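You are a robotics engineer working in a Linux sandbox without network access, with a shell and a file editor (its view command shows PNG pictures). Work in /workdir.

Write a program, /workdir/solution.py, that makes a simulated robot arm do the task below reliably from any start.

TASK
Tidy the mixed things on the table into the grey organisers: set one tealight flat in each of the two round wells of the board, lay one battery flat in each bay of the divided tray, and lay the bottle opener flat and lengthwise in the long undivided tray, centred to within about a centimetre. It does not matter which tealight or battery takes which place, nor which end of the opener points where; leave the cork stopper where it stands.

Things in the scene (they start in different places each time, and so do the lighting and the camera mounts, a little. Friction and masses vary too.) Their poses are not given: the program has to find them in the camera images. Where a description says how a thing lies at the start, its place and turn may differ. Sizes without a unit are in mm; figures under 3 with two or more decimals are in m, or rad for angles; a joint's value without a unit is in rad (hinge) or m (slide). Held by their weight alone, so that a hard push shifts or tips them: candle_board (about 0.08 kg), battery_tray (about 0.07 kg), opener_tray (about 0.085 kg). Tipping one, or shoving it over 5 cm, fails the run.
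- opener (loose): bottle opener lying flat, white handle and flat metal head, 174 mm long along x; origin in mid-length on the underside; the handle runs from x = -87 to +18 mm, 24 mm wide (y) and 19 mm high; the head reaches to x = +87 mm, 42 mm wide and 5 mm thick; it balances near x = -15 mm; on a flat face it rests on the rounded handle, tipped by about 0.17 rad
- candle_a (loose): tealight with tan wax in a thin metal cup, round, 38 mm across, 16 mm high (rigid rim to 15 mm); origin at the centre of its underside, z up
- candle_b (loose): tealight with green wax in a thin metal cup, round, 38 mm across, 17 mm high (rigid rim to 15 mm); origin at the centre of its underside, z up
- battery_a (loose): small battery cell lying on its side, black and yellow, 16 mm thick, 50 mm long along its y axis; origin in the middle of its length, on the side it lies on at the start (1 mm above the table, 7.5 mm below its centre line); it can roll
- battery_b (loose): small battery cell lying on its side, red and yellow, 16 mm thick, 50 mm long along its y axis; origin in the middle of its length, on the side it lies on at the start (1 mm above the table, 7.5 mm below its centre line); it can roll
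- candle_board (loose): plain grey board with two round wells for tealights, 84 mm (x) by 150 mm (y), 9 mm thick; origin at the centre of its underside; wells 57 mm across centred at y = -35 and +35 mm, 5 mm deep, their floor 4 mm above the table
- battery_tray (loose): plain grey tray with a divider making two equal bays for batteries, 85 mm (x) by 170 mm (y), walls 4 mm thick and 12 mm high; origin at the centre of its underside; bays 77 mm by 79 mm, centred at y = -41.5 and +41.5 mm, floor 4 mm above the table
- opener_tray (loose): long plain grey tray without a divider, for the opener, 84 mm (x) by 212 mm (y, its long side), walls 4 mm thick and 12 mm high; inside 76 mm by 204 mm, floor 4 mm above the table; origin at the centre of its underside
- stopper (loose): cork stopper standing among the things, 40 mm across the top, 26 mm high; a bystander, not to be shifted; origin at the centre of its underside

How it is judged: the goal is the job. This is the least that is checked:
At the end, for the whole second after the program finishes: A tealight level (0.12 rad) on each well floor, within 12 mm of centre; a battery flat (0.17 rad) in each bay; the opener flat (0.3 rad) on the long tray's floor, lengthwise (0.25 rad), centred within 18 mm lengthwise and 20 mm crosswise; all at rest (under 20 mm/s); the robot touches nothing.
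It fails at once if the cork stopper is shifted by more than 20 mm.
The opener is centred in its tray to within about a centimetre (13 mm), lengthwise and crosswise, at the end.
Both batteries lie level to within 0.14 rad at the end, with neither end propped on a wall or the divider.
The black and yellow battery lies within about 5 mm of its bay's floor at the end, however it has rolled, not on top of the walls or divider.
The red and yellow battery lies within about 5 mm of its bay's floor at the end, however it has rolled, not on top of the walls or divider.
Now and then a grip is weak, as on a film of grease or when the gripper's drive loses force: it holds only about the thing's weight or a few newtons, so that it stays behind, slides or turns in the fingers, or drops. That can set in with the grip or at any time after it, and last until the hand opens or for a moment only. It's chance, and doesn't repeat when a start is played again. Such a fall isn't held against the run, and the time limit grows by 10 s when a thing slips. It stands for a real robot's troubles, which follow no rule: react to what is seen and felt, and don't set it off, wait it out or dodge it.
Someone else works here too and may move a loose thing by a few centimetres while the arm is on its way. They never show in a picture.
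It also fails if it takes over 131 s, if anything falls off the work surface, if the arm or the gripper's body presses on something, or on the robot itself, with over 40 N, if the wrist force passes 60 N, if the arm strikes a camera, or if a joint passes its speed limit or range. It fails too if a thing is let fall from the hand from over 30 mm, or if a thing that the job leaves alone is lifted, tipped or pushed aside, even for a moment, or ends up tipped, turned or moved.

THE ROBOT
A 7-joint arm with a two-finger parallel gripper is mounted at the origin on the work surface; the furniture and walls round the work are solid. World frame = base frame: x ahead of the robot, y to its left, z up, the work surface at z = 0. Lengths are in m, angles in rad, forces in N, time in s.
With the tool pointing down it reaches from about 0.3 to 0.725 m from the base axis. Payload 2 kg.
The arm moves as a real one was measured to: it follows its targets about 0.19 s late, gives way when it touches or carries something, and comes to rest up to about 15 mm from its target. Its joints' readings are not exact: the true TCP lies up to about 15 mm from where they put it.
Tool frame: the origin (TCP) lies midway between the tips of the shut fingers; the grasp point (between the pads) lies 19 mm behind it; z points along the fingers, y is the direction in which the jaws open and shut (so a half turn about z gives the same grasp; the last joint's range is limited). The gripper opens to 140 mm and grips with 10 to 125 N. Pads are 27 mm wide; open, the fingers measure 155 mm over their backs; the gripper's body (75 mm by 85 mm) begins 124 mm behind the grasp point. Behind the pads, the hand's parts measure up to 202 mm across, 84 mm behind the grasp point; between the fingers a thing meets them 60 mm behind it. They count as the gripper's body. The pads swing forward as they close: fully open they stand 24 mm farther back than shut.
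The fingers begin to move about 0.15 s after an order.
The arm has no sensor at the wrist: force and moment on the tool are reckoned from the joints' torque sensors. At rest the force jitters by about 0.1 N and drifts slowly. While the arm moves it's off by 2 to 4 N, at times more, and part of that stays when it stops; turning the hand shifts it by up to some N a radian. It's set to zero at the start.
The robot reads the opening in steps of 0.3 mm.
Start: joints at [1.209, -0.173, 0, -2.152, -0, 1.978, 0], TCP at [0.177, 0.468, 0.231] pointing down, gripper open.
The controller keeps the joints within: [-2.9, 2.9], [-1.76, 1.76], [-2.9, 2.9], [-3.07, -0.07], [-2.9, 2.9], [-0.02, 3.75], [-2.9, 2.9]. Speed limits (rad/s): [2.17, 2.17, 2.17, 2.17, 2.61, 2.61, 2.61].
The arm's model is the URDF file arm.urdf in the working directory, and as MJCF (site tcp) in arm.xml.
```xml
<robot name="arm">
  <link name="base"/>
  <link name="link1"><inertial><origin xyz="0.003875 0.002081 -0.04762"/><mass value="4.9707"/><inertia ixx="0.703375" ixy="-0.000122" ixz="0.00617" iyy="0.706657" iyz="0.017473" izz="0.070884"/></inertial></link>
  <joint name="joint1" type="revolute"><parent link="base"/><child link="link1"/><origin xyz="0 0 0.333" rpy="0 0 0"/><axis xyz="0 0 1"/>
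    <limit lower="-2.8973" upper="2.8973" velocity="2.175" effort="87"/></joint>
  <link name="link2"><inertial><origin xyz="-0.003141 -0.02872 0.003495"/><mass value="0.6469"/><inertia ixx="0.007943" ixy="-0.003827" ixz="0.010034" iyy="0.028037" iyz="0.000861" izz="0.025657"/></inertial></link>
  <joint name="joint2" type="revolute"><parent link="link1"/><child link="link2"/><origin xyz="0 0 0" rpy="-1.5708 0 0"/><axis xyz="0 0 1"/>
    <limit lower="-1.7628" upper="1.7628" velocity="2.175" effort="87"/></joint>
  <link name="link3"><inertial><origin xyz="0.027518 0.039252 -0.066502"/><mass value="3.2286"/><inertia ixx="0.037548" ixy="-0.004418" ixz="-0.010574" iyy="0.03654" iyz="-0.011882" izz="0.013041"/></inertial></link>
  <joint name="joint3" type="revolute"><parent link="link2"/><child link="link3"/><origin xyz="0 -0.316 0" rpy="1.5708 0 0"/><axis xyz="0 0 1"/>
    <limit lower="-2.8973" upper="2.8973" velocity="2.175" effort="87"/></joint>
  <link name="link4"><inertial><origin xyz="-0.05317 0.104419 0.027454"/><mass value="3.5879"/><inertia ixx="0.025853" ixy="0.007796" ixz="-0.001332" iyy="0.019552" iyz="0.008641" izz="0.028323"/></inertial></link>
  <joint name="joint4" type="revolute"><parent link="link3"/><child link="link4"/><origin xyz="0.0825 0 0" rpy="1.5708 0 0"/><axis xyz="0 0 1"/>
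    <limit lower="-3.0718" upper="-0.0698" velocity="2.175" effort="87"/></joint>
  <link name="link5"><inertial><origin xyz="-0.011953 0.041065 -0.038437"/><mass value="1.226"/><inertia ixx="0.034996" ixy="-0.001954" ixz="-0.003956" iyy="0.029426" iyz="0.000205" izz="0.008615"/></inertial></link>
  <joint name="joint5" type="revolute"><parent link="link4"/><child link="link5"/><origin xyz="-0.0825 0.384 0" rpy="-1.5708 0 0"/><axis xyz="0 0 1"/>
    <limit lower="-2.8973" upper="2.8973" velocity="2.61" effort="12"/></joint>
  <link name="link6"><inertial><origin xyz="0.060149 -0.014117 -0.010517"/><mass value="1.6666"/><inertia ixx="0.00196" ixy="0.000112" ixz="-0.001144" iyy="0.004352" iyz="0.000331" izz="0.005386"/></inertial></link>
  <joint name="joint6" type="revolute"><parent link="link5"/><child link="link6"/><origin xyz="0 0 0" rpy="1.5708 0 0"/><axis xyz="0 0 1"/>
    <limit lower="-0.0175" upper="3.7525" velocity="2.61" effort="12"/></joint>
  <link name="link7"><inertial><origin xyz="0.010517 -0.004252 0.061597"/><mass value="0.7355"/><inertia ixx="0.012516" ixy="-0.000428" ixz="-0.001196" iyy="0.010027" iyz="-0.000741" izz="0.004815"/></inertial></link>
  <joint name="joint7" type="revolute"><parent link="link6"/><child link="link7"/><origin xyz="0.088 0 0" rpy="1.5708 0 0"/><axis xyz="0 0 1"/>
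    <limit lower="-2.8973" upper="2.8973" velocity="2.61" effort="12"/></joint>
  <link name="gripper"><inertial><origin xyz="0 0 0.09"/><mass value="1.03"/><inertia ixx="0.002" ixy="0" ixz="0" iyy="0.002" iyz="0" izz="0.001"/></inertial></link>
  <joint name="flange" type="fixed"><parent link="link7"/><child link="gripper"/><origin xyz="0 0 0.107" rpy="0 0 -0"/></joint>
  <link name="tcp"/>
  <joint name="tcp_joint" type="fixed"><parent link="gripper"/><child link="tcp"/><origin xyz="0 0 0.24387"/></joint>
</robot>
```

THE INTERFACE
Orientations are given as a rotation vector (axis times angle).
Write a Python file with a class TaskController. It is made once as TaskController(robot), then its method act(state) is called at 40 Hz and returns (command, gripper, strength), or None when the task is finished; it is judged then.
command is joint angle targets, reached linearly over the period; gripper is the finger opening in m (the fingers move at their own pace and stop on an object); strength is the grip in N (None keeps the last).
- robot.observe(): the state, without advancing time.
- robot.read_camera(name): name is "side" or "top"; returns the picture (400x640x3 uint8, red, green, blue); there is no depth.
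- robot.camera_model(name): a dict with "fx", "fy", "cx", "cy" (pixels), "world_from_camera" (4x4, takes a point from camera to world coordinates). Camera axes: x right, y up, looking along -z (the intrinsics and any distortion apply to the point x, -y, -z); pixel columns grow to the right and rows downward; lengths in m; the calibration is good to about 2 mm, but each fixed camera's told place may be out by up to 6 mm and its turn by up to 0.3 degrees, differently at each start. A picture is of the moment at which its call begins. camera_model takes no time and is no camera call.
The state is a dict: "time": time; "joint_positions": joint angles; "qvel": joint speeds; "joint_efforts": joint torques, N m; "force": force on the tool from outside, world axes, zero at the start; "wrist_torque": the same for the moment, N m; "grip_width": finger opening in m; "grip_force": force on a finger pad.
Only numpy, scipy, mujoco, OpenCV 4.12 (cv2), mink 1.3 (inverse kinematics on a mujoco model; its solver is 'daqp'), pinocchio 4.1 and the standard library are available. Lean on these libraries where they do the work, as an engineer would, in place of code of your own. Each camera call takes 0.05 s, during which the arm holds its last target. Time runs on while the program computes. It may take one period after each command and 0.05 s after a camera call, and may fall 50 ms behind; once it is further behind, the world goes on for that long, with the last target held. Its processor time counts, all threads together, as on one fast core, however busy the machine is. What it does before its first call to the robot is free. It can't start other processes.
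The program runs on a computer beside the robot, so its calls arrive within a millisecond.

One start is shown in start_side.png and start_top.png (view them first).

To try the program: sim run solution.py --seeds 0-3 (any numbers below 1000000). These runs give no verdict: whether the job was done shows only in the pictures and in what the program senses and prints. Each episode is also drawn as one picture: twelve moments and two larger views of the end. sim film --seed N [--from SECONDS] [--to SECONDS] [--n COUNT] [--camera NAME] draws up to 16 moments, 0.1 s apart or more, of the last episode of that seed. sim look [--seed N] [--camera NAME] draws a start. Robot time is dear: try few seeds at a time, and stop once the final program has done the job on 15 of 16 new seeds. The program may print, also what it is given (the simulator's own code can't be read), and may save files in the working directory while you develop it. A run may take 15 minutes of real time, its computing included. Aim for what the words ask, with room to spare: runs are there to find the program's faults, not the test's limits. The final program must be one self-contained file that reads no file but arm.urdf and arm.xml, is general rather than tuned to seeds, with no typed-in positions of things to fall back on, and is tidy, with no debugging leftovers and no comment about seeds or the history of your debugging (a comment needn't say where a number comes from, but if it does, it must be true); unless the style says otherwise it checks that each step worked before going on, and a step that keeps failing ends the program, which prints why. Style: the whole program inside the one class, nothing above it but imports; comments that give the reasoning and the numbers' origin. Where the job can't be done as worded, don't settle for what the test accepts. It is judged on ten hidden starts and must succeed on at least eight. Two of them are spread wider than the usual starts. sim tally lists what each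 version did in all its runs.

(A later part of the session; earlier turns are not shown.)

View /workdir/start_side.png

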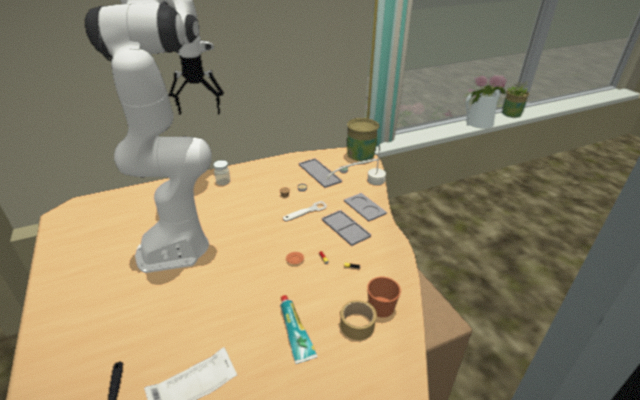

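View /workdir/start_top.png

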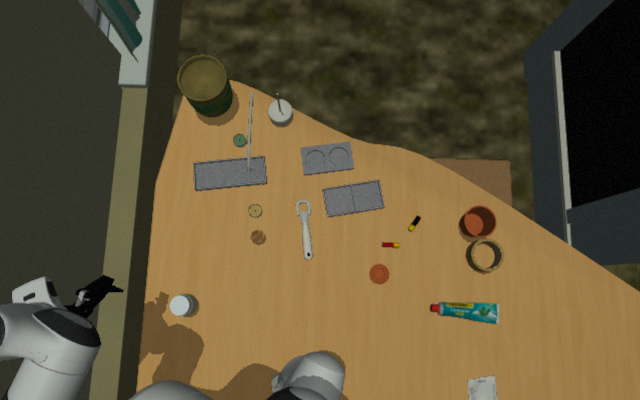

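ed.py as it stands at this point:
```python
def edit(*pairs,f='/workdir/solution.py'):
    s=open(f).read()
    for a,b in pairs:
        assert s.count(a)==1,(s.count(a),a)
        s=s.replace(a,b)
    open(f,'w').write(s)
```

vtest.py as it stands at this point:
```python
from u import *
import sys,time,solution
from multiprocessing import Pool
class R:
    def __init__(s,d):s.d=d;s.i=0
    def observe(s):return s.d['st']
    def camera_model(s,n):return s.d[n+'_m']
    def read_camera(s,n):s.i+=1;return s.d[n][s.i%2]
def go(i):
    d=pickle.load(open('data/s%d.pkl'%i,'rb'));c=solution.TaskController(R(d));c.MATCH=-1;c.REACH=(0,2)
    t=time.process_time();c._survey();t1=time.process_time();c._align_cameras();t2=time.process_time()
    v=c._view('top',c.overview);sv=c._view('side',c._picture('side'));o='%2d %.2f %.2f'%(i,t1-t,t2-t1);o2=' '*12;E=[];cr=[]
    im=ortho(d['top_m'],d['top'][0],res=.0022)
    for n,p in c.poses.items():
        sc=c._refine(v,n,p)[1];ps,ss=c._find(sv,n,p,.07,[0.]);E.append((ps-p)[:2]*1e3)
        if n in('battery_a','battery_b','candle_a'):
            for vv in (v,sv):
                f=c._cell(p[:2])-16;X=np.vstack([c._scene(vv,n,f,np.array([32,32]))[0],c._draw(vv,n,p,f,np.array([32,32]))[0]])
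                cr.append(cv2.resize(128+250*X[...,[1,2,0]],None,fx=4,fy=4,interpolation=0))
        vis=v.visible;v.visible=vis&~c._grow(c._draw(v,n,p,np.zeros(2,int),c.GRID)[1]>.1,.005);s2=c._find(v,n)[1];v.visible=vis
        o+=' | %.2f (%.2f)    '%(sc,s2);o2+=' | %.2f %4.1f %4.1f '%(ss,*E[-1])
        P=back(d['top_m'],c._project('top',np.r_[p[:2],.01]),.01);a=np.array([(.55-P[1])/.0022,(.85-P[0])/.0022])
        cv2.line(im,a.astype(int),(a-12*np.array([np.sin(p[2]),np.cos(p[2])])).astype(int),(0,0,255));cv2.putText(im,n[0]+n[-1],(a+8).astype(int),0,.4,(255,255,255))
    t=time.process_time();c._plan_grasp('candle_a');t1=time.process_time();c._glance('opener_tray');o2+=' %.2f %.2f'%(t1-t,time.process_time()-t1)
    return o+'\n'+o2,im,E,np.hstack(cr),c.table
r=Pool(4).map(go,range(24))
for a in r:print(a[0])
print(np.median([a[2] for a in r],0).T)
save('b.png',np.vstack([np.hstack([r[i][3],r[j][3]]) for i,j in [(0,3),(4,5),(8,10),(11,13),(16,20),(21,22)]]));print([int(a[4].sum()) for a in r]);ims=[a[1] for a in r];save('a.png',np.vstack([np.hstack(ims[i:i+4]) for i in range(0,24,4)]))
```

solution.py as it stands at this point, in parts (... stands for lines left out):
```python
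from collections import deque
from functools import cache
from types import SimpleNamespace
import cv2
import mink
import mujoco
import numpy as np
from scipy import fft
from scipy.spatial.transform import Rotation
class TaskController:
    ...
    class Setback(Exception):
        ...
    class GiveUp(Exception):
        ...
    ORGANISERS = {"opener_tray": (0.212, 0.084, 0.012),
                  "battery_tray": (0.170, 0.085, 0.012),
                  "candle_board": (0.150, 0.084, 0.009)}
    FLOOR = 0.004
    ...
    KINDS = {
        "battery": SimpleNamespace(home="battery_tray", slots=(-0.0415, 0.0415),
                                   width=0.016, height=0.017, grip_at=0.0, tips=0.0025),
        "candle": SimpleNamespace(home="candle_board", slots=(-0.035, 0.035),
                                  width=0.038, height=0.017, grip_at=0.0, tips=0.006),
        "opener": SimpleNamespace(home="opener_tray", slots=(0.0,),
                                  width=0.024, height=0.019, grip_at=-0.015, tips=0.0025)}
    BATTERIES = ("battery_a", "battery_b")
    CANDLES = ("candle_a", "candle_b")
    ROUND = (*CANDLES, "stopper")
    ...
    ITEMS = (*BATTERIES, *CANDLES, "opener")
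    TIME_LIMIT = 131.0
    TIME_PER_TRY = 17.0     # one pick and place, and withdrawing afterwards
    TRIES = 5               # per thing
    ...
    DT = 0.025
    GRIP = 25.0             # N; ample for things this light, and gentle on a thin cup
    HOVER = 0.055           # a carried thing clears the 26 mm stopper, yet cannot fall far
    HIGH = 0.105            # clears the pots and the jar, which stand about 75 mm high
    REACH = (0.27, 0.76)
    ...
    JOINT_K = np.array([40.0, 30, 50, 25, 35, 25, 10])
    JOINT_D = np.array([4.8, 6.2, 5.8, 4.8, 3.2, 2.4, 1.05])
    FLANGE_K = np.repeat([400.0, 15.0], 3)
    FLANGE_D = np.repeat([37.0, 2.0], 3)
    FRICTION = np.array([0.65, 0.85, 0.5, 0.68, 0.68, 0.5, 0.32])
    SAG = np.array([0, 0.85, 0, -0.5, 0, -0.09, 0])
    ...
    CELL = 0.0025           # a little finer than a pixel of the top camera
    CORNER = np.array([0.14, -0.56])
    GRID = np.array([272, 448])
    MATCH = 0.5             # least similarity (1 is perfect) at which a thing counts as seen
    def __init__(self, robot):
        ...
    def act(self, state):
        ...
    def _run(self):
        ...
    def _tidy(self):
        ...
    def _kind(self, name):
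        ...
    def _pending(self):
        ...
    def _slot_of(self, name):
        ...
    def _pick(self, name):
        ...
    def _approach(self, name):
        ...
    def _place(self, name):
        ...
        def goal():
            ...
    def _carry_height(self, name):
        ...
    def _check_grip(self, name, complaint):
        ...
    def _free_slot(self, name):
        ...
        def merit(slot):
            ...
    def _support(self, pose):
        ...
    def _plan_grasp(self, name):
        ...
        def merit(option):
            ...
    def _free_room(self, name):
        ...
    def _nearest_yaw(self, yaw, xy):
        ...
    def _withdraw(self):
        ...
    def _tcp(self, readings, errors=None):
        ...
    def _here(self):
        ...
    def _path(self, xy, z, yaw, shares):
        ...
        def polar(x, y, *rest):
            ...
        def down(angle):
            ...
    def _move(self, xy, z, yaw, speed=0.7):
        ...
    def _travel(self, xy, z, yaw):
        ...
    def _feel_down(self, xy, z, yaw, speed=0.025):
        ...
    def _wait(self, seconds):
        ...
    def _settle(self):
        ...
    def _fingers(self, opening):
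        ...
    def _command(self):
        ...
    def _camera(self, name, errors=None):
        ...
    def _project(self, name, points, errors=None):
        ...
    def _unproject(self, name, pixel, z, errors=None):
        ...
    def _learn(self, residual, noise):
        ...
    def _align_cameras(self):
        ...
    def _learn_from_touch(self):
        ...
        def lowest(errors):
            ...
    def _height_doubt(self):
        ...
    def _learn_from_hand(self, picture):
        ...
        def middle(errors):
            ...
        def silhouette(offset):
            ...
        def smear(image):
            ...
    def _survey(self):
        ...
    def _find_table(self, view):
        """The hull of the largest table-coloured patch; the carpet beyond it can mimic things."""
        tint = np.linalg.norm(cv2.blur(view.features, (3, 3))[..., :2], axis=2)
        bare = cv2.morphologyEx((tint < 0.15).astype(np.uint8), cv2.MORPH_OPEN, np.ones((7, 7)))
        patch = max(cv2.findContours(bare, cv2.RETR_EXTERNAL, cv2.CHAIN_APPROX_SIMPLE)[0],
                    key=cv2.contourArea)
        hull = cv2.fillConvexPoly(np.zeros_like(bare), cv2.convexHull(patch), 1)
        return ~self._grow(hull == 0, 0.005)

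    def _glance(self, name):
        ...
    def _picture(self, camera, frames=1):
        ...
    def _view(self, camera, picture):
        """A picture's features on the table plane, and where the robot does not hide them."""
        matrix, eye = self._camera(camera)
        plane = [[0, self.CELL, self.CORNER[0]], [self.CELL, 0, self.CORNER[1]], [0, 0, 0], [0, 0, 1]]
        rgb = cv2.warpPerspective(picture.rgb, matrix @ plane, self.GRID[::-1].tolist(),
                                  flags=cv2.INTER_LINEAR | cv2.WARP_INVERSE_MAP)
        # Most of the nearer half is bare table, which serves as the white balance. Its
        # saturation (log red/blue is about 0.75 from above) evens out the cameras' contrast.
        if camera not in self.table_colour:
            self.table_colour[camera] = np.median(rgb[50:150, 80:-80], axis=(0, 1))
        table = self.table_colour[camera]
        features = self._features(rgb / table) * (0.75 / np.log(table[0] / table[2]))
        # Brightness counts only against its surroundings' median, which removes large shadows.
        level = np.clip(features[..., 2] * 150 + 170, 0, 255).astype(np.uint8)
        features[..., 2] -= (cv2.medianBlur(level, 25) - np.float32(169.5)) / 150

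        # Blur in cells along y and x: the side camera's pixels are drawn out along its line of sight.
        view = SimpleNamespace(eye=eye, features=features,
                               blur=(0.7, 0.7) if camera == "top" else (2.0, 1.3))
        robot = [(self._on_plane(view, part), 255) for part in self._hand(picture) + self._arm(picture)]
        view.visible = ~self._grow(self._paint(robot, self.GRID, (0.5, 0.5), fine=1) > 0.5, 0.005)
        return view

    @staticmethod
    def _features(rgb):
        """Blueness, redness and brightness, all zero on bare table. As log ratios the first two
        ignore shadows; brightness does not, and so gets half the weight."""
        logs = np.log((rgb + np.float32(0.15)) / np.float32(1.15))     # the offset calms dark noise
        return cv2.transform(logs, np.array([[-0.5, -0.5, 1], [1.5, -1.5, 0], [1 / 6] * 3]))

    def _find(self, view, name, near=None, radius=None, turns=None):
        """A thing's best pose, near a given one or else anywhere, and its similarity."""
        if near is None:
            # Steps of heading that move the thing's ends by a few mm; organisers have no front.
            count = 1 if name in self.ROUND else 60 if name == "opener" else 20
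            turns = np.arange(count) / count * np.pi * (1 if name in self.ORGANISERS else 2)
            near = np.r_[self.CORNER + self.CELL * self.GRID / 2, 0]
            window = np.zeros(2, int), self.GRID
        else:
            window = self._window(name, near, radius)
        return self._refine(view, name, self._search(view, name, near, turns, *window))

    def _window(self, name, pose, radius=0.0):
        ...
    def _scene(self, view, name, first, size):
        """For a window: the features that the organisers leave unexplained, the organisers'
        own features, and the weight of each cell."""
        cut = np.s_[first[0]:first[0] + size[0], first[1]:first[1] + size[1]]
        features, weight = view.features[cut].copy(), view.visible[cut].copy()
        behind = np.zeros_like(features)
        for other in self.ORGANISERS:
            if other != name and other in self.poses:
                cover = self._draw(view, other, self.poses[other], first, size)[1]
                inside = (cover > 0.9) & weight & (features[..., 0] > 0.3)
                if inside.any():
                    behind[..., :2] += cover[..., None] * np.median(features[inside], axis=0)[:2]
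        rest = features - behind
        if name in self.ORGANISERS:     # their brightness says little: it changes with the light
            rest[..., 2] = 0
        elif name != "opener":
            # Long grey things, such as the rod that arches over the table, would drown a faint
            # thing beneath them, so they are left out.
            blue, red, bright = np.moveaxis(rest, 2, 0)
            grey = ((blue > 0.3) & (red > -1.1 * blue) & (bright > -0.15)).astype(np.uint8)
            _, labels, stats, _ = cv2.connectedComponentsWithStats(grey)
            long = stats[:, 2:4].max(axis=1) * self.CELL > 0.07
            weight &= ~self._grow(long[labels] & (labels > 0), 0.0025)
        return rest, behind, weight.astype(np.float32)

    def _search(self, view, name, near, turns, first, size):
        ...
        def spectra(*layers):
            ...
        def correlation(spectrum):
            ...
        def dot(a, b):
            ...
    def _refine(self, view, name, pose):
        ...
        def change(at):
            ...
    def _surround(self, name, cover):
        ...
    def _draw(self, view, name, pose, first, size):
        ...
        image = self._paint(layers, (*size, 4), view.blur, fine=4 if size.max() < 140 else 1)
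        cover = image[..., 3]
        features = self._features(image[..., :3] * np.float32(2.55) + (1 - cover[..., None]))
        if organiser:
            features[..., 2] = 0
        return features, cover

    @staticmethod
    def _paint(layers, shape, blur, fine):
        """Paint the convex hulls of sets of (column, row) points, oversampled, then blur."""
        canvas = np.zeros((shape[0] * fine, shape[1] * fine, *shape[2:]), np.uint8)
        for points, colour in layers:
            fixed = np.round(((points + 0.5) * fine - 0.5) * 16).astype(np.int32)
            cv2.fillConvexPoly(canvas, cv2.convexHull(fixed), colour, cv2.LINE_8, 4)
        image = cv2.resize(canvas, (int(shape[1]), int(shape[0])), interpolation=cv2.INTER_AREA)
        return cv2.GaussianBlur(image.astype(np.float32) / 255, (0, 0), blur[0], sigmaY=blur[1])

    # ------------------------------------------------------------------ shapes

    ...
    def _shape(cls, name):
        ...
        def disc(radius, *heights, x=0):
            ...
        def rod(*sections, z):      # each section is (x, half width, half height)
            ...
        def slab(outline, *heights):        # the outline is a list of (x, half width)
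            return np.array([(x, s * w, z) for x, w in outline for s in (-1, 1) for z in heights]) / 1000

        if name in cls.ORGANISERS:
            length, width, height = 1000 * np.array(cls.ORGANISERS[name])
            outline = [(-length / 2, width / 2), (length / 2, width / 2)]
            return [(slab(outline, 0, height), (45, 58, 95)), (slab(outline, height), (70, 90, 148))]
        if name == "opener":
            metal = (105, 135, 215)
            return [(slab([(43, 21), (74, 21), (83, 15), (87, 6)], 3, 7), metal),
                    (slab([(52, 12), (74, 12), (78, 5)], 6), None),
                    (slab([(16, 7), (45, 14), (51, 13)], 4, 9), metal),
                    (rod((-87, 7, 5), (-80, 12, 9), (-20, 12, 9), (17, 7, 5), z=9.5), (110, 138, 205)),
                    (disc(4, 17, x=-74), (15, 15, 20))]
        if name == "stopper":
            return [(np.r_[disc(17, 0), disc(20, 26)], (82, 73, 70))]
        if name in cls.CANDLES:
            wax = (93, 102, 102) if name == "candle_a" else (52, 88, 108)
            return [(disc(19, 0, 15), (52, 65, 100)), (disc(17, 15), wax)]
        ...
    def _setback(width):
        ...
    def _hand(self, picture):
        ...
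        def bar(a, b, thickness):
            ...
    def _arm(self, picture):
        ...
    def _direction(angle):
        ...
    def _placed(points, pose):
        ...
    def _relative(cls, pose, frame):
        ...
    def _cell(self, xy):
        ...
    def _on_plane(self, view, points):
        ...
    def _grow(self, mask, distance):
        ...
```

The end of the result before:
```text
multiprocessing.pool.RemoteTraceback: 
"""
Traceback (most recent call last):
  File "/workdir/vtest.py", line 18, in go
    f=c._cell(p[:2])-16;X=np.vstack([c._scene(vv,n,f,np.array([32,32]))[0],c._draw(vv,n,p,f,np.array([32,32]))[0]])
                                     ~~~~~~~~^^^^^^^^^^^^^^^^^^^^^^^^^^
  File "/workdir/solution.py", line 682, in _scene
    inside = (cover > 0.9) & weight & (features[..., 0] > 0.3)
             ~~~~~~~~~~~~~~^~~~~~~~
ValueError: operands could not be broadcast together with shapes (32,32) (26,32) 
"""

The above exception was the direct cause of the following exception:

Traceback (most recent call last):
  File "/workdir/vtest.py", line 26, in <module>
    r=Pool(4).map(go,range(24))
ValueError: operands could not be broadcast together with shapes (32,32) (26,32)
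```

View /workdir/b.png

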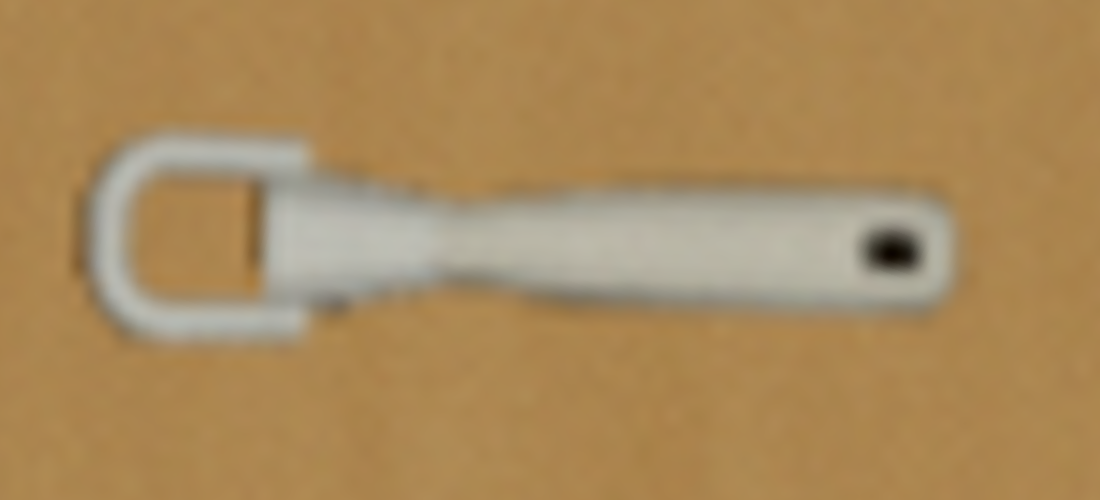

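```bash
cd /workdir; python3 - <<'E'
from ed import edit
edit(('''        bare = cv2.morphologyEx((tint < 0.15).astype(np.uint8), cv2.MORPH_OPEN, np.ones((7, 7)))
''','''        bare = ((tint < 0.25) & (view.brightness > 0.55)).astype(np.uint8)
        bare = cv2.morphologyEx(bare, cv2.MORPH_OPEN, np.ones((7, 7)))
'''),("SimpleNamespace(eye=eye, features=features,","SimpleNamespace(eye=eye, features=features, brightness=rgb[..., 0],"))
edit(("print([int(a[4].sum()) for a in r])","save('c.png',np.vstack([np.hstack([a[4][::-2,::-2]*255 for a in r[i:i+6]]) for i in range(0,24,6)]))"),f='vtest.py')
E
OMP_NUM_THREADS=1 python3 vtest.py | cut -c1-13,66-170
```

View /workdir/b.png

View /workdir/c.png

```text
multiprocessing.pool.RemoteTraceback: 
"""
Traceback (most recent call last):
  File "/workdir/vtest.py", line 18, in go
    f=c._cell(p[:2])-16;X=np.vstack([c._scene(vv,n,f,np.array([32,32]))[0],c._draw(vv,n,p,f,np.array([32,32]))[0]])
                                     ~~~~~~~~^^^^^^^^^^^^^^^^^^^^^^^^^^
  File "/workdir/solution.py", line 683, in _scene
    inside = (cover > 0.9) & weight & (features[..., 0] > 0.3)
             ~~~~~~~~~~~~~~^~~~~~~~
ValueError: operands could not be broadcast together with shapes (32,32) (26,32) 
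"""

The above exception was the direct cause of the following exception:

Traceback (most recent call last):
  File "/workdir/vtest.py", line 26, in <module>
    r=Pool(4).map(go,range(24))
ValueError: operands could not be broadcast together with shapes (32,32) (26,32)
```

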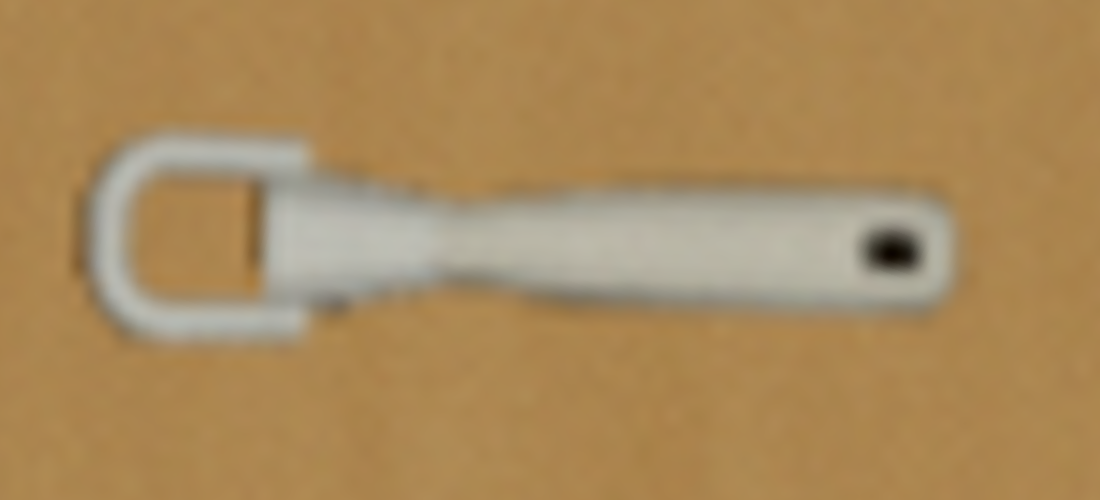

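```text
The path /workdir/c.png does not exist. Please provide a valid path.
```

```bash
cd /workdir; sed -i 's|brightness=rgb\[..., 0\],|brightness=rgb[..., 0] / table[0],|' solution.py; sed -i 's|f=c._cell(p\[:2\])-16|f=np.clip(c._cell(p[:2])-16,0,c.GRID-32)|' vtest.py;  OMP_NUM_THREADS=1 python3 vtest.py | cut -c1-13,66-170
```

View /workdir/b.png

View /workdir/c.png

```text
 0 4.05 0.43   | 0.94 (0.63)     | 0.95 (0.60)     | 0.86 (0.67)     | 0.99 (0.72)     | 0.98 (0.80)     | 0.83 (0.08)
               | 0.94 -0.1 -1.4  | 0.82 -0.2 -1.3  | 0.94  1.2  1.5  | 0.46 -107.5 -57.0  | 0.93  2.9  2.3  | 0.68  0.
 1 4.20 0.45   | 0.96 (0.61)     | 0.94 (0.61)     | 0.79 (0.67)     | 0.99 (0.80)     | 0.97 (0.75)     | 0.94 (0.55)
               | 0.84 -0.6  0.4  | 0.83  0.1  0.1  | 0.93  0.9  0.8  | 0.99 -0.3 -0.3  | 0.91  0.5  0.4  | 0.79 -0.9 -
 2 3.55 0.37   | 0.94 (0.60)     | 0.95 (0.65)     | 0.65 (0.68)     | 0.97 (0.70)     | 0.97 (0.81)     | 0.79 (0.56)
               | 0.91  0.3 -0.9  | 0.91  0.2  1.3  | 0.68 -10.0 -99.8  | 0.96 -0.3 -2.8  | 0.94  1.8  4.9  | 0.75 -2.6
 3 3.86 0.39   | 0.94 (0.65)     | 0.96 (0.57)     | 0.83 (0.68)     | 0.99 (0.72)     | 0.99 (0.78)     | 0.90 (0.32)
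               | 0.76  0.1  0.7  | 0.84 -0.2 -2.2  | 0.91 -0.1  0.6  | 0.97 -0.2  1.6  | 0.94  0.9  3.0  | 0.68 -1.4 -
 4 3.66 0.39   | 0.90 (0.66)     | 0.93 (0.68)     | 0.63 (0.60)     | 0.98 (0.61)     | 0.95 (0.74)     | 0.80 (0.57)
               | 0.85 -0.0 -0.7  | 0.91  0.7  0.7  | 0.69 28.0 102.4  | 0.97 -0.7  0.5  | 0.92  0.3  2.0  | 0.70 -2.3 
 5 4.20 0.43   | 0.91 (0.59)     | 0.95 (0.66)     | 0.65 (0.69)     | 0.98 (0.69)     | 0.96 (0.71)     | 0.87 (0.74)
               | 0.91  0.5 -1.7  | 0.96 -0.1 -0.6  | 0.69 -6.9 -85.6  | 0.90 -0.7 -2.7  | 0.95  0.5  1.7  | 0.70 -1.3 
 6 3.87 0.43   | 0.96 (0.56)     | 0.95 (0.66)     | 0.60 (0.58)     | 0.98 (0.71)     | 0.97 (0.75)     | 0.92 (0.60)
               | 0.90 -0.8 -3.3  | 0.79 -0.3  0.2  | 0.70 10.7 57.3  | 0.98 -0.7 -1.3  | 0.95  1.9  1.4  | 0.60 -1.9 -
 7 4.12 0.39   | 0.95 (0.57)     | 0.96 (0.55)     | 0.81 (0.67)     | 0.99 (0.75)     | 0.98 (0.76)     | 0.88 (0.31)
               | 0.91 -0.5 -1.5  | 0.96  0.2 -0.1  | 0.65 -0.1 -0.7  | 0.88 -0.8 -2.0  | 0.84  0.4  1.2  | 0.66 -1.0 -
 8 4.06 0.40   | 0.92 (0.63)     | 0.96 (0.72)     | 0.65 (0.69)     | 0.97 (0.71)     | 0.96 (0.72)     | 0.88 (0.78)
               | 0.73  0.1 -0.3  | 0.78 -0.8 -2.3  | 0.72 46.2 94.3  | 0.93 -0.0  0.1  | 0.90  0.8  3.3  | 0.78 -1.6 -
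 9 3.81 0.42   | 0.95 (0.63)     | 0.95 (0.64)     | 0.80 (0.67)     | 0.99 (0.74)     | 0.97 (0.74)     | 0.86 (0.50)
               | 0.83  0.1 -1.9  | 0.84 -0.6  1.9  | 0.56 -0.3 -0.5  | 0.90 -0.4 -1.5  | 0.93  0.9  2.8  | 0.78  0.7 -
10 4.21 0.41   | 0.96 (0.62)     | 0.91 (0.57)     | 0.87 (0.69)     | 0.99 (0.70)     | 0.99 (0.79)     | 0.74 (0.42)
               | 0.87  0.3 -0.5  | 0.58  0.2  0.9  | 0.94  0.5  1.0  | 0.96  0.1 -0.2  | 0.96  0.6  2.2  | 0.57 -0.7 -
11 4.08 0.41   | 0.94 (0.66)     | 0.95 (0.61)     | 0.65 (0.68)     | 0.98 (0.78)     | 0.96 (0.78)     | 0.82 (0.70)
               | 0.74  0.2 -0.5  | 0.63  0.5  0.5  | 0.68 49.3 115.9  | 0.96  0.0 -0.4  | 0.94  2.2  1.8  | 0.62 -2.8 
12 3.78 0.40   | 0.95 (0.59)     | 0.95 (0.56)     | 0.83 (0.67)     | 0.99 (0.75)     | 0.98 (0.76)     | 0.95 (0.30)
               | 0.88 -1.5 -2.7  | 0.92  0.6 -0.3  | 0.78  0.3 -0.3  | 0.93 -0.3 -1.1  | 0.95  0.1  1.9  | 0.70 -1.0 -
13 4.01 0.45   | 0.96 (0.64)     | 0.93 (0.58)     | 0.88 (0.70)     | 0.99 (0.76)     | 0.99 (0.78)     | 0.89 (0.63)
               | 0.72  0.8  0.7  | 0.95 -0.3 -1.2  | 0.92  0.4  2.3  | 0.98  0.2 -0.5  | 0.96  0.8  2.1  | 0.77 -0.5 -
14 3.93 0.37   | 0.94 (0.57)     | 0.96 (0.56)     | 0.82 (0.69)     | 0.99 (0.72)     | 0.98 (0.78)     | 0.92 (0.48)
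               | 0.90  0.4 -1.2  | 0.83 -0.6 -0.4  | 0.93  0.1 -0.5  | 0.98 -0.2 -0.5  | 0.95  1.1  3.5  | 0.75 -1.3 -
15 3.90 0.38   | 0.96 (0.59)     | 0.96 (0.61)     | 0.59 (0.61)     | 0.96 (0.61)     | 0.96 (0.70)     | 0.86 (0.76)
               | 0.89 -0.6 -0.9  | 0.85  0.4 -0.8  | 0.69  7.2 32.4  | 0.98 -0.1 -0.1  | 0.95  0.3  2.4  | 0.71 -0.4 -
16 4.18 0.44   | 0.92 (0.62)     | 0.95 (0.71)     | 0.65 (0.67)     | 0.99 (0.72)     | 0.97 (0.71)     | 0.90 (0.71)
               | 0.75  0.1  0.7  | 0.90  0.5 -0.9  | 0.64 -22.0 -107.3  | 0.96 -0.4 -0.2  | 0.94 -0.0  2.2  | 0.66 -2.
17 3.67 0.40   | 0.93 (0.58)     | 0.84 (0.54)     | 0.76 (0.67)     | 0.95 (0.78)     | 0.97 (0.77)     | 0.86 (0.67)
               | 0.92  0.2 -0.1  | 0.90 -0.7  0.2  | 0.93 -0.2 -0.0  | 0.00 118.6 -117.5  | 0.93  0.9  2.4  | 0.74 -0.
18 3.99 0.44   | 0.94 (0.60)     | 0.95 (0.57)     | 0.84 (0.69)     | 0.99 (0.72)     | 0.99 (0.79)     | 0.92 (0.31)
               | 0.92 -0.4 -0.7  | 0.86 -0.6 -0.5  | 0.92  0.4  1.0  | 0.94 -0.0  0.5  | 0.91  0.8  1.5  | 0.72 -0.8 -
19 3.65 0.42   | 0.95 (0.59)     | 0.89 (0.63)     | 0.76 (0.65)     | 0.98 (0.76)     | 0.97 (0.77)     | 0.82 (0.29)
               | 0.93 -0.4 -0.5  | 0.89 -0.1 -0.2  | 0.92  0.1  0.5  | 0.98 -0.1 -0.4  | 0.94  2.1  2.4  | 0.62 -1.2 -
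20 4.07 0.41   | 0.93 (0.60)     | 0.95 (0.45)     | 0.70 (0.67)     | 0.98 (0.71)     | 0.97 (0.74)     | 0.80 (0.70)
               | 0.89 -0.3 -0.4  | 0.97  1.0  0.5  | 0.85  0.1 -0.3  | 0.96 -0.7 -1.5  | 0.97 -0.1  4.5  | 0.89  0.2 -
21 4.08 0.41   | 0.95 (0.61)     | 0.89 (0.59)     | 0.78 (0.69)     | 0.98 (0.76)     | 0.98 (0.73)     | 0.91 (0.38)
               | 0.93  0.3 -0.5  | 0.87  0.2 -2.2  | 0.86  0.0 -0.6  | 0.95 -1.0 -4.0  | 0.91 -0.0  0.8  | 0.72 -0.2 -
22 3.91 0.40   | 0.92 (0.56)     | 0.96 (0.71)     | 0.67 (0.68)     | 0.99 (0.75)     | 0.97 (0.73)     | 0.86 (0.79)
               | 0.75 -0.5 -2.0  | 0.72  0.0  1.1  | 0.70 -29.1 -120.5  | 0.96 -0.2 -0.9  | 0.95 -0.3  1.8  | 0.68 -1.
23 4.27 0.43   | 0.95 (0.60)     | 0.94 (0.59)     | 0.82 (0.67)     | 0.97 (0.69)     | 0.96 (0.75)     | 0.68 (0.62)
               | 0.89  0.8 -0.2  | 0.75 -0.7 -1.6  | 0.87  0.8  0.4  | 0.96 -0.6 -0.9  | 0.94  0.3  4.0  | 0.63 -0.5 -
[[-0.1291 -0. -0.9876]
 [-0.4135 -0. -4.9803]]
```

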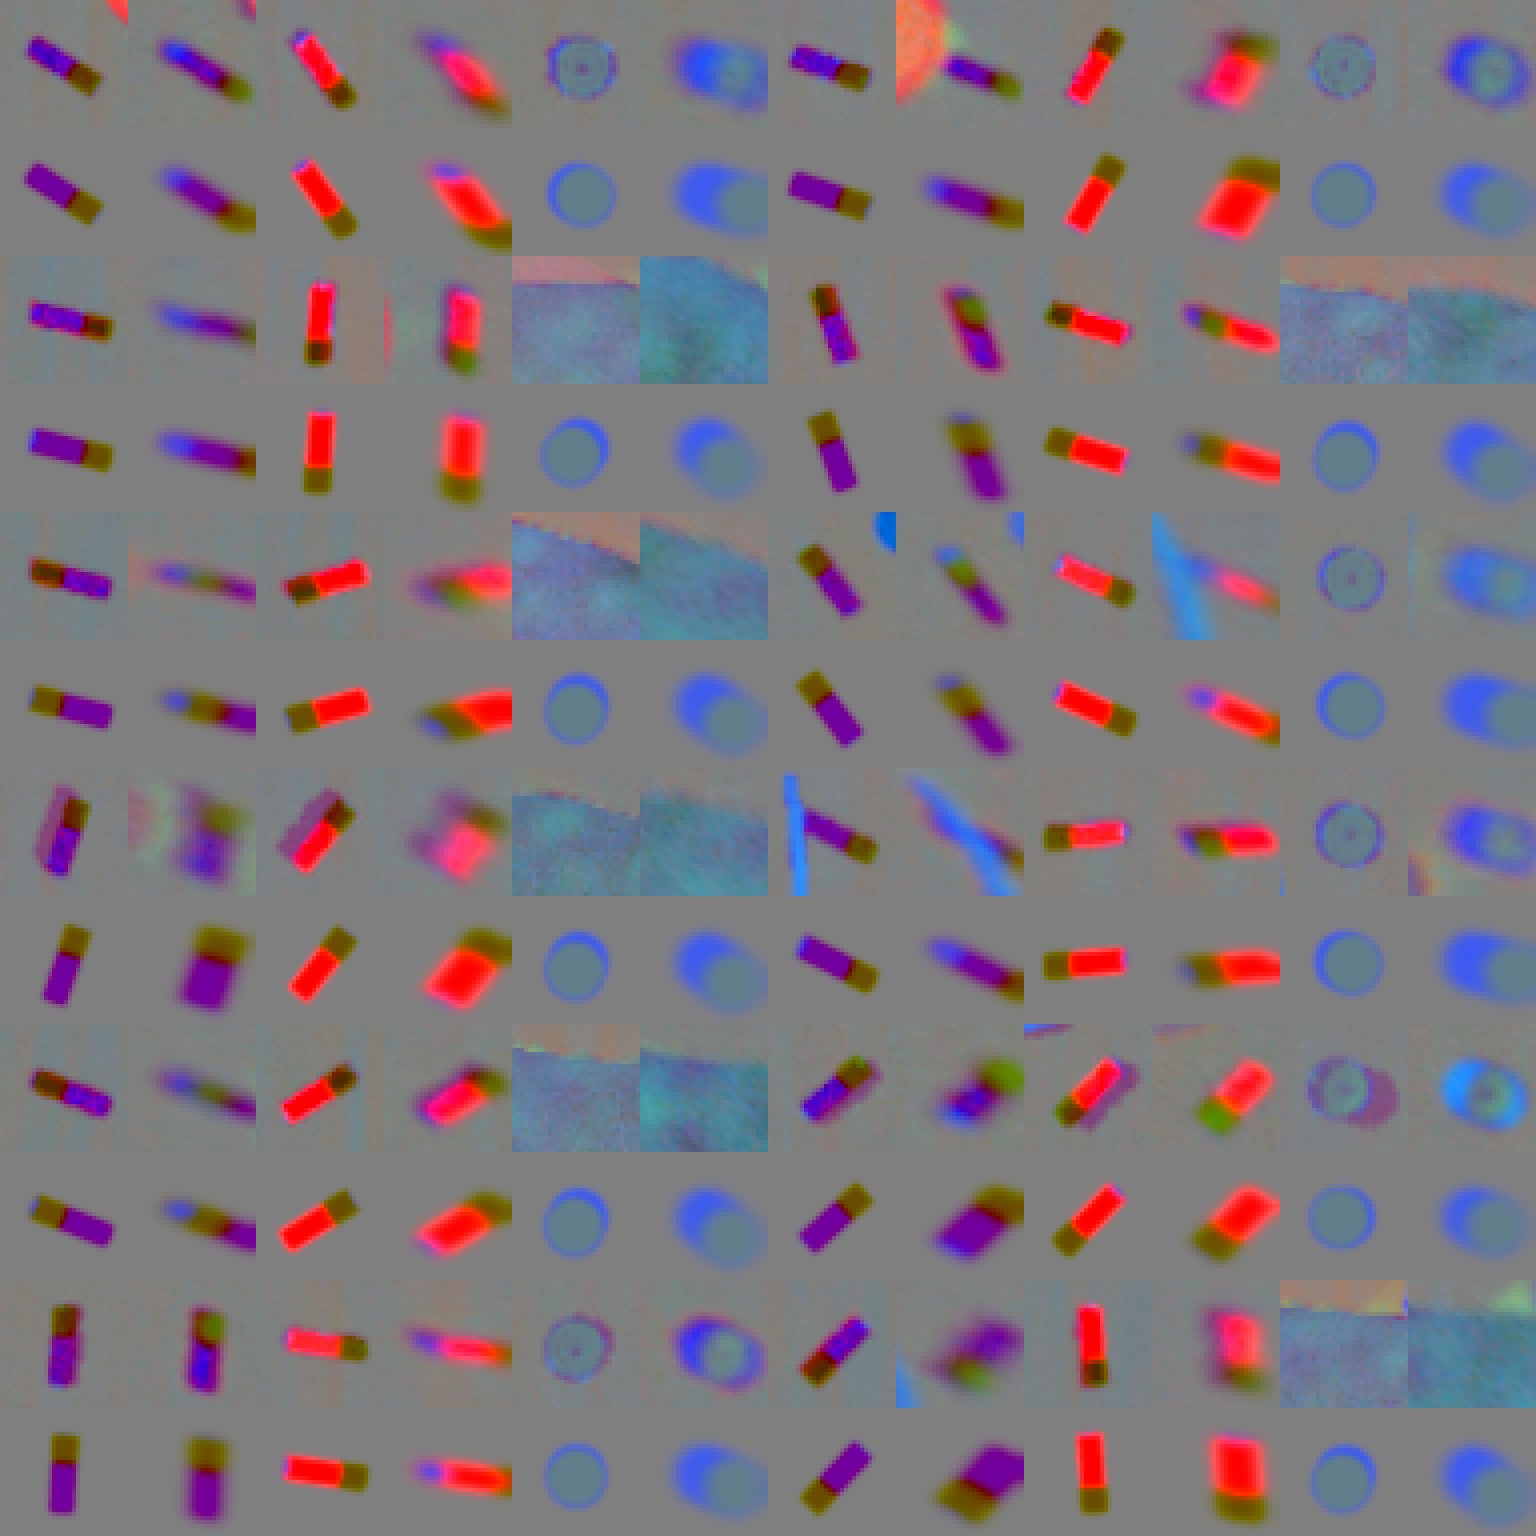

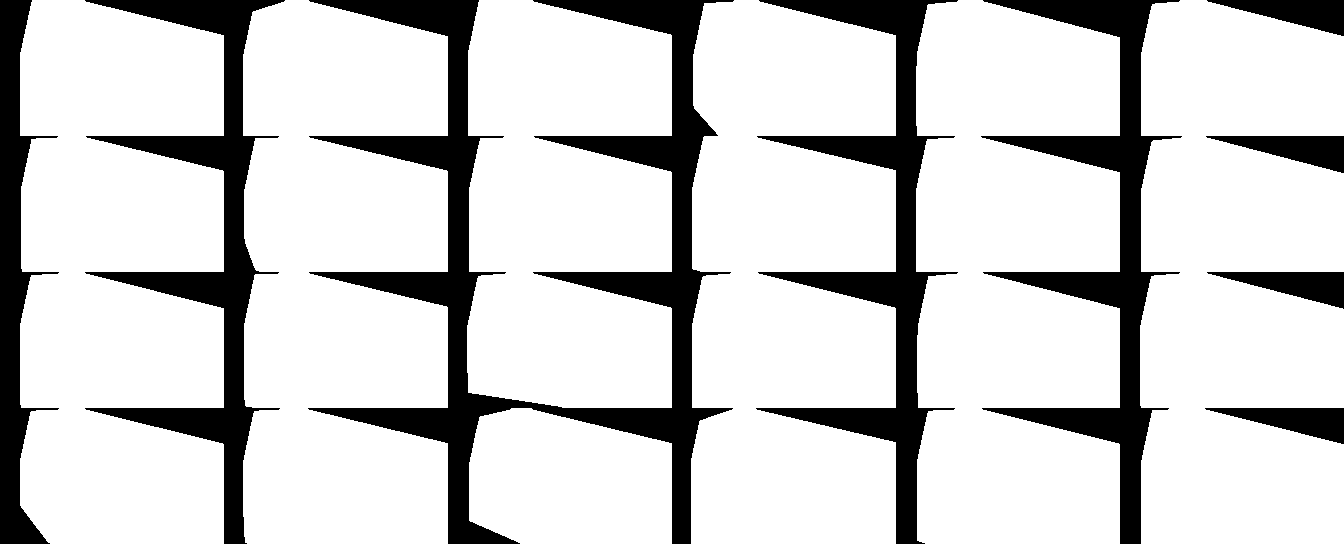

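```bash
cd /workdir; python3 - <<'E'
from ed import edit
edit(('''        level = np.clip(features[..., 2] * 150 + 170, 0, 255).astype(np.uint8)
        features[..., 2] -= (cv2.medianBlur(level, 25) - np.float32(169.5)) / 150
''','''        features[..., 2] -= self._median(features[..., 2], 25)
'''),
('''    def _find(self''','''    @staticmethod
    def _median(features, cells):
        """Running median; OpenCV's is fast over wide windows only for bytes."""
        level = np.clip(features * 150 + 160, 0, 255).astype(np.uint8)
        return (cv2.medianBlur(level, cells) - np.float32(159.5)) / 150

    def _find(self'''),
('''(labels > 0), 0.0025)
''','''(labels > 0), 0.0025)
            # A small thing has to stand out from its surroundings, whatever their tint.
            rest -= self._median(rest * weight[..., None], 35)
'''),
("(disc(19, 0, 15), (52, 65, 100)), (disc(17, 15), wax)","(disc(18.7, 0, 15), (43, 53, 78)), (disc(16.5, 14), wax)"),
("(87, 6)], 3, 7)","(87, 6)], 6, 10)"),("(78, 5)], 6)","(78, 5)], 8)"),("(51, 13)], 4, 9)","(51, 13)], 6, 11)"))
E
OMP_NUM_THREADS=1 python3 vtest.py | cut -c1-13,66-170
```

```text
 0 3.72 0.40   | 0.94 (0.63)     | 0.95 (0.59)     | 0.91 (0.00)     | 0.99 (0.70)     | 0.98 (0.80)     | 0.83 (0.59)
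               | 0.93  0.0 -1.3  | 0.81 -0.1 -1.2  | 0.95  1.2  1.4  | 0.36 -107.9 -55.3  | 0.94  1.6  0.2  | 0.66 -0.
 1 3.68 0.39   | 0.96 (0.61)     | 0.94 (0.61)     | 0.86 (0.75)     | 0.99 (0.78)     | 0.97 (0.75)     | 0.95 (0.61)
               | 0.84 -0.6  0.5  | 0.83  0.2  0.1  | 0.95  0.9  0.5  | 0.99 -0.2 -0.0  | 0.92  0.0 -0.5  | 0.78 -1.0 -
 2 3.51 0.28   | 0.94 (0.60)     | 0.95 (0.65)     | 0.78 (0.70)     | 0.98 (0.66)     | 0.97 (0.81)     | 0.79 (0.54)
               | 0.90  0.1 -0.8  | 0.91  0.3  1.4  | 0.88  0.7 -0.2  | 0.97 -0.3 -2.3  | 0.94  1.0  2.5  | 0.74 -2.9 -
 3 4.01 0.40   | 0.94 (0.64)     | 0.96 (0.67)     | 0.86 (0.00)     | 0.99 (0.70)     | 0.99 (0.78)     | 0.91 (0.59)
               | 0.78  0.1  0.9  | 0.83 -0.2 -1.6  | 0.95 -0.2  0.4  | 0.98 -0.3  0.2  | 0.95  0.1  0.7  | 0.67 -1.3 -
 4 3.76 0.37   | 0.90 (0.69)     | 0.93 (0.66)     | 0.73 (0.54)     | 0.99 (0.67)     | 0.95 (0.74)     | 0.79 (0.52)
               | 0.85 -0.0 -0.3  | 0.91  0.4  0.7  | 0.95  0.8  0.2  | 0.97 -0.8  0.3  | 0.92  0.3  0.5  | 0.66 -3.0 -
 5 3.65 0.39   | 0.92 (0.62)     | 0.95 (0.64)     | 0.69 (0.68)     | 0.99 (0.74)     | 0.96 (0.72)     | 0.86 (0.55)
               | 0.91  0.4 -1.6  | 0.96 -0.1 -0.7  | 0.81 -0.3 -2.1  | 0.92 -0.7 -3.0  | 0.95 -0.1 -0.2  | 0.69 -1.6 -
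 6 4.23 0.43   | 0.96 (0.56)     | 0.95 (0.65)     | 0.71 (0.49)     | 0.98 (0.67)     | 0.97 (0.75)     | 0.92 (0.55)
               | 0.90 -0.7 -3.0  | 0.79 -0.1  0.2  | 0.93 -0.1 -0.5  | 0.99 -0.6 -1.0  | 0.95  0.6 -0.8  | 0.59 -1.8 -
 7 4.16 0.38   | 0.95 (0.51)     | 0.96 (0.55)     | 0.88 (0.00)     | 0.99 (0.74)     | 0.98 (0.76)     | 0.89 (0.53)
               | 0.92 -0.5 -1.5  | 0.95  0.2 -0.1  | 0.79 -0.0  0.0  | 0.91 -0.9 -1.7  | 0.85 -0.1  0.2  | 0.65 -1.4 -
 8 3.25 0.41   | 0.92 (0.67)     | 0.96 (0.69)     | 0.72 (0.67)     | 0.98 (0.76)     | 0.96 (0.73)     | 0.86 (0.63)
               | 0.73  0.2  0.1  | 0.76 -0.7 -2.1  | 0.86  0.4  0.4  | 0.96 -0.1  0.0  | 0.91  0.2  0.9  | 0.75 -2.1 -
 9 3.75 0.39   | 0.95 (0.63)     | 0.94 (0.63)     | 0.85 (0.45)     | 0.99 (0.71)     | 0.97 (0.74)     | 0.85 (0.56)
               | 0.83  0.1 -1.4  | 0.83 -0.5  2.2  | 0.67 -0.1 -0.0  | 0.92 -0.4 -1.2  | 0.93  0.4  0.7  | 0.75  1.1 -
10 3.98 0.44   | 0.96 (0.62)     | 0.91 (0.57)     | 0.91 (0.00)     | 0.99 (0.69)     | 0.99 (0.79)     | 0.75 (0.58)
               | 0.87  0.3 -0.4  | 0.61  0.1  1.1  | 0.93  0.4  1.1  | 0.97  0.1  0.2  | 0.96  0.1 -0.0  | 0.56 -0.9 -
11 3.55 0.35   | 0.94 (0.66)     | 0.95 (0.59)     | 0.76 (0.00)     | 0.98 (0.76)     | 0.96 (0.77)     | 0.82 (0.69)
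               | 0.74  0.2 -0.3  | 0.64  0.3  0.5  | 0.86  1.2  0.8  | 0.96 -0.2 -0.3  | 0.94  1.1  0.3  | 0.62 -2.7 -
12 4.16 0.37   | 0.95 (0.60)     | 0.95 (0.57)     | 0.89 (0.46)     | 0.99 (0.73)     | 0.98 (0.76)     | 0.94 (0.53)
               | 0.88 -1.4 -2.5  | 0.92  0.6 -0.1  | 0.84  0.3 -0.5  | 0.96 -0.3 -0.9  | 0.95  0.0  0.2  | 0.69 -1.0 -
13 2.93 0.34   | 0.96 (0.64)     | 0.92 (0.57)     | 0.93 (0.00)     | 0.99 (0.75)     | 0.99 (0.78)     | 0.90 (0.64)
               | 0.72  0.8  0.9  | 0.95 -0.4 -1.2  | 0.95  0.6  2.4  | 0.98  0.2 -0.2  | 0.96  0.3 -0.1  | 0.73 -0.8 -
14 4.20 0.44   | 0.94 (0.56)     | 0.96 (0.55)     | 0.87 (0.00)     | 0.99 (0.70)     | 0.98 (0.77)     | 0.92 (0.54)
               | 0.91  0.4 -1.0  | 0.83 -0.5 -0.1  | 0.92  0.1 -0.5  | 0.98 -0.1 -0.4  | 0.96  0.4  1.1  | 0.71 -1.3 -
15 4.04 0.44   | 0.96 (0.60)     | 0.96 (0.60)     | 0.66 (0.72)     | 0.98 (0.69)     | 0.96 (0.70)     | 0.85 (0.42)
               | 0.89 -0.6 -0.7  | 0.84  0.4 -0.8  | 0.92  0.1  0.6  | 0.99 -0.1  0.1  | 0.95  0.0  0.4  | 0.70 -0.6 -
16 2.70 0.28   | 0.92 (0.62)     | 0.95 (0.71)     | 0.71 (0.43)     | 0.99 (0.75)     | 0.97 (0.71)     | 0.89 (0.51)
               | 0.75  0.2  0.9  | 0.90  0.4 -0.7  | 0.92  0.5  0.1  | 0.97 -0.7  0.1  | 0.94 -0.2  0.1  | 0.61 -3.2 -
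17 3.58 0.34   | 0.93 (0.58)     | 0.84 (0.53)     | 0.83 (0.58)     | 0.96 (0.75)     | 0.97 (0.77)     | 0.83 (0.60)
               | 0.92  0.2 -0.1  | 0.90 -0.5  0.3  | 0.94 -0.1  0.2  | 0.00 -0.4 -0.1  | 0.93 -0.3  0.5  | 0.71 -0.8 -
18 4.06 0.41   | 0.94 (0.60)     | 0.95 (0.56)     | 0.87 (0.00)     | 0.99 (0.69)     | 0.99 (0.79)     | 0.92 (0.54)
               | 0.92 -0.3 -0.6  | 0.86 -0.4 -0.1  | 0.95  0.5  1.4  | 0.92 -0.5 -2.9  | 0.91 -0.0  0.5  | 0.71 -0.8 -
19 3.69 0.44   | 0.95 (0.57)     | 0.89 (0.62)     | 0.87 (0.00)     | 0.99 (0.75)     | 0.97 (0.77)     | 0.78 (0.54)
               | 0.93 -0.3 -0.4  | 0.89  0.0  0.0  | 0.92  0.1  0.5  | 0.98 -0.0 -0.3  | 0.94  0.8  0.7  | 0.58 -1.3 -
20 3.38 0.44   | 0.93 (0.60)     | 0.95 (0.46)     | 0.73 (0.62)     | 0.97 (0.72)     | 0.97 (0.73)     | 0.77 (0.60)
               | 0.89 -0.2 -0.2  | 0.96  1.1  0.5  | 0.76 -0.0 -0.9  | 0.93 -0.6 -1.3  | 0.97 -0.3  2.1  | 0.82 -0.2 -
21 4.14 0.43   | 0.95 (0.60)     | 0.89 (0.59)     | 0.82 (0.58)     | 0.99 (0.74)     | 0.98 (0.73)     | 0.91 (0.49)
               | 0.93  0.3 -0.5  | 0.86  0.2 -2.1  | 0.92  0.0 -0.4  | 0.97 -0.9 -3.6  | 0.92  0.0 -0.9  | 0.71 -0.3 -
22 3.40 0.36   | 0.92 (0.61)     | 0.96 (0.69)     | 0.76 (0.63)     | 0.99 (0.77)     | 0.97 (0.73)     | 0.85 (0.00)
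               | 0.75 -0.5 -1.7  | 0.72  0.0  1.2  | 0.61 60.4 -24.6  | 0.97 -0.2 -0.6  | 0.95 -0.4  0.1  | 0.65 -1.0 
23 3.11 0.32   | 0.95 (0.59)     | 0.94 (0.59)     | 0.83 (0.00)     | 0.98 (0.65)     | 0.96 (0.75)     | 0.67 (0.62)
               | 0.89  0.6 -0.0  | 0.74 -0.7 -1.0  | 0.87  1.0  0.5  | 0.94 -0.6 -0.9  | 0.94  0.3  2.0  | 0.61 -0.5 -
[[-0.0311 -0. -1.0042]
 [-0.2732 -0. -5.7467]]
```

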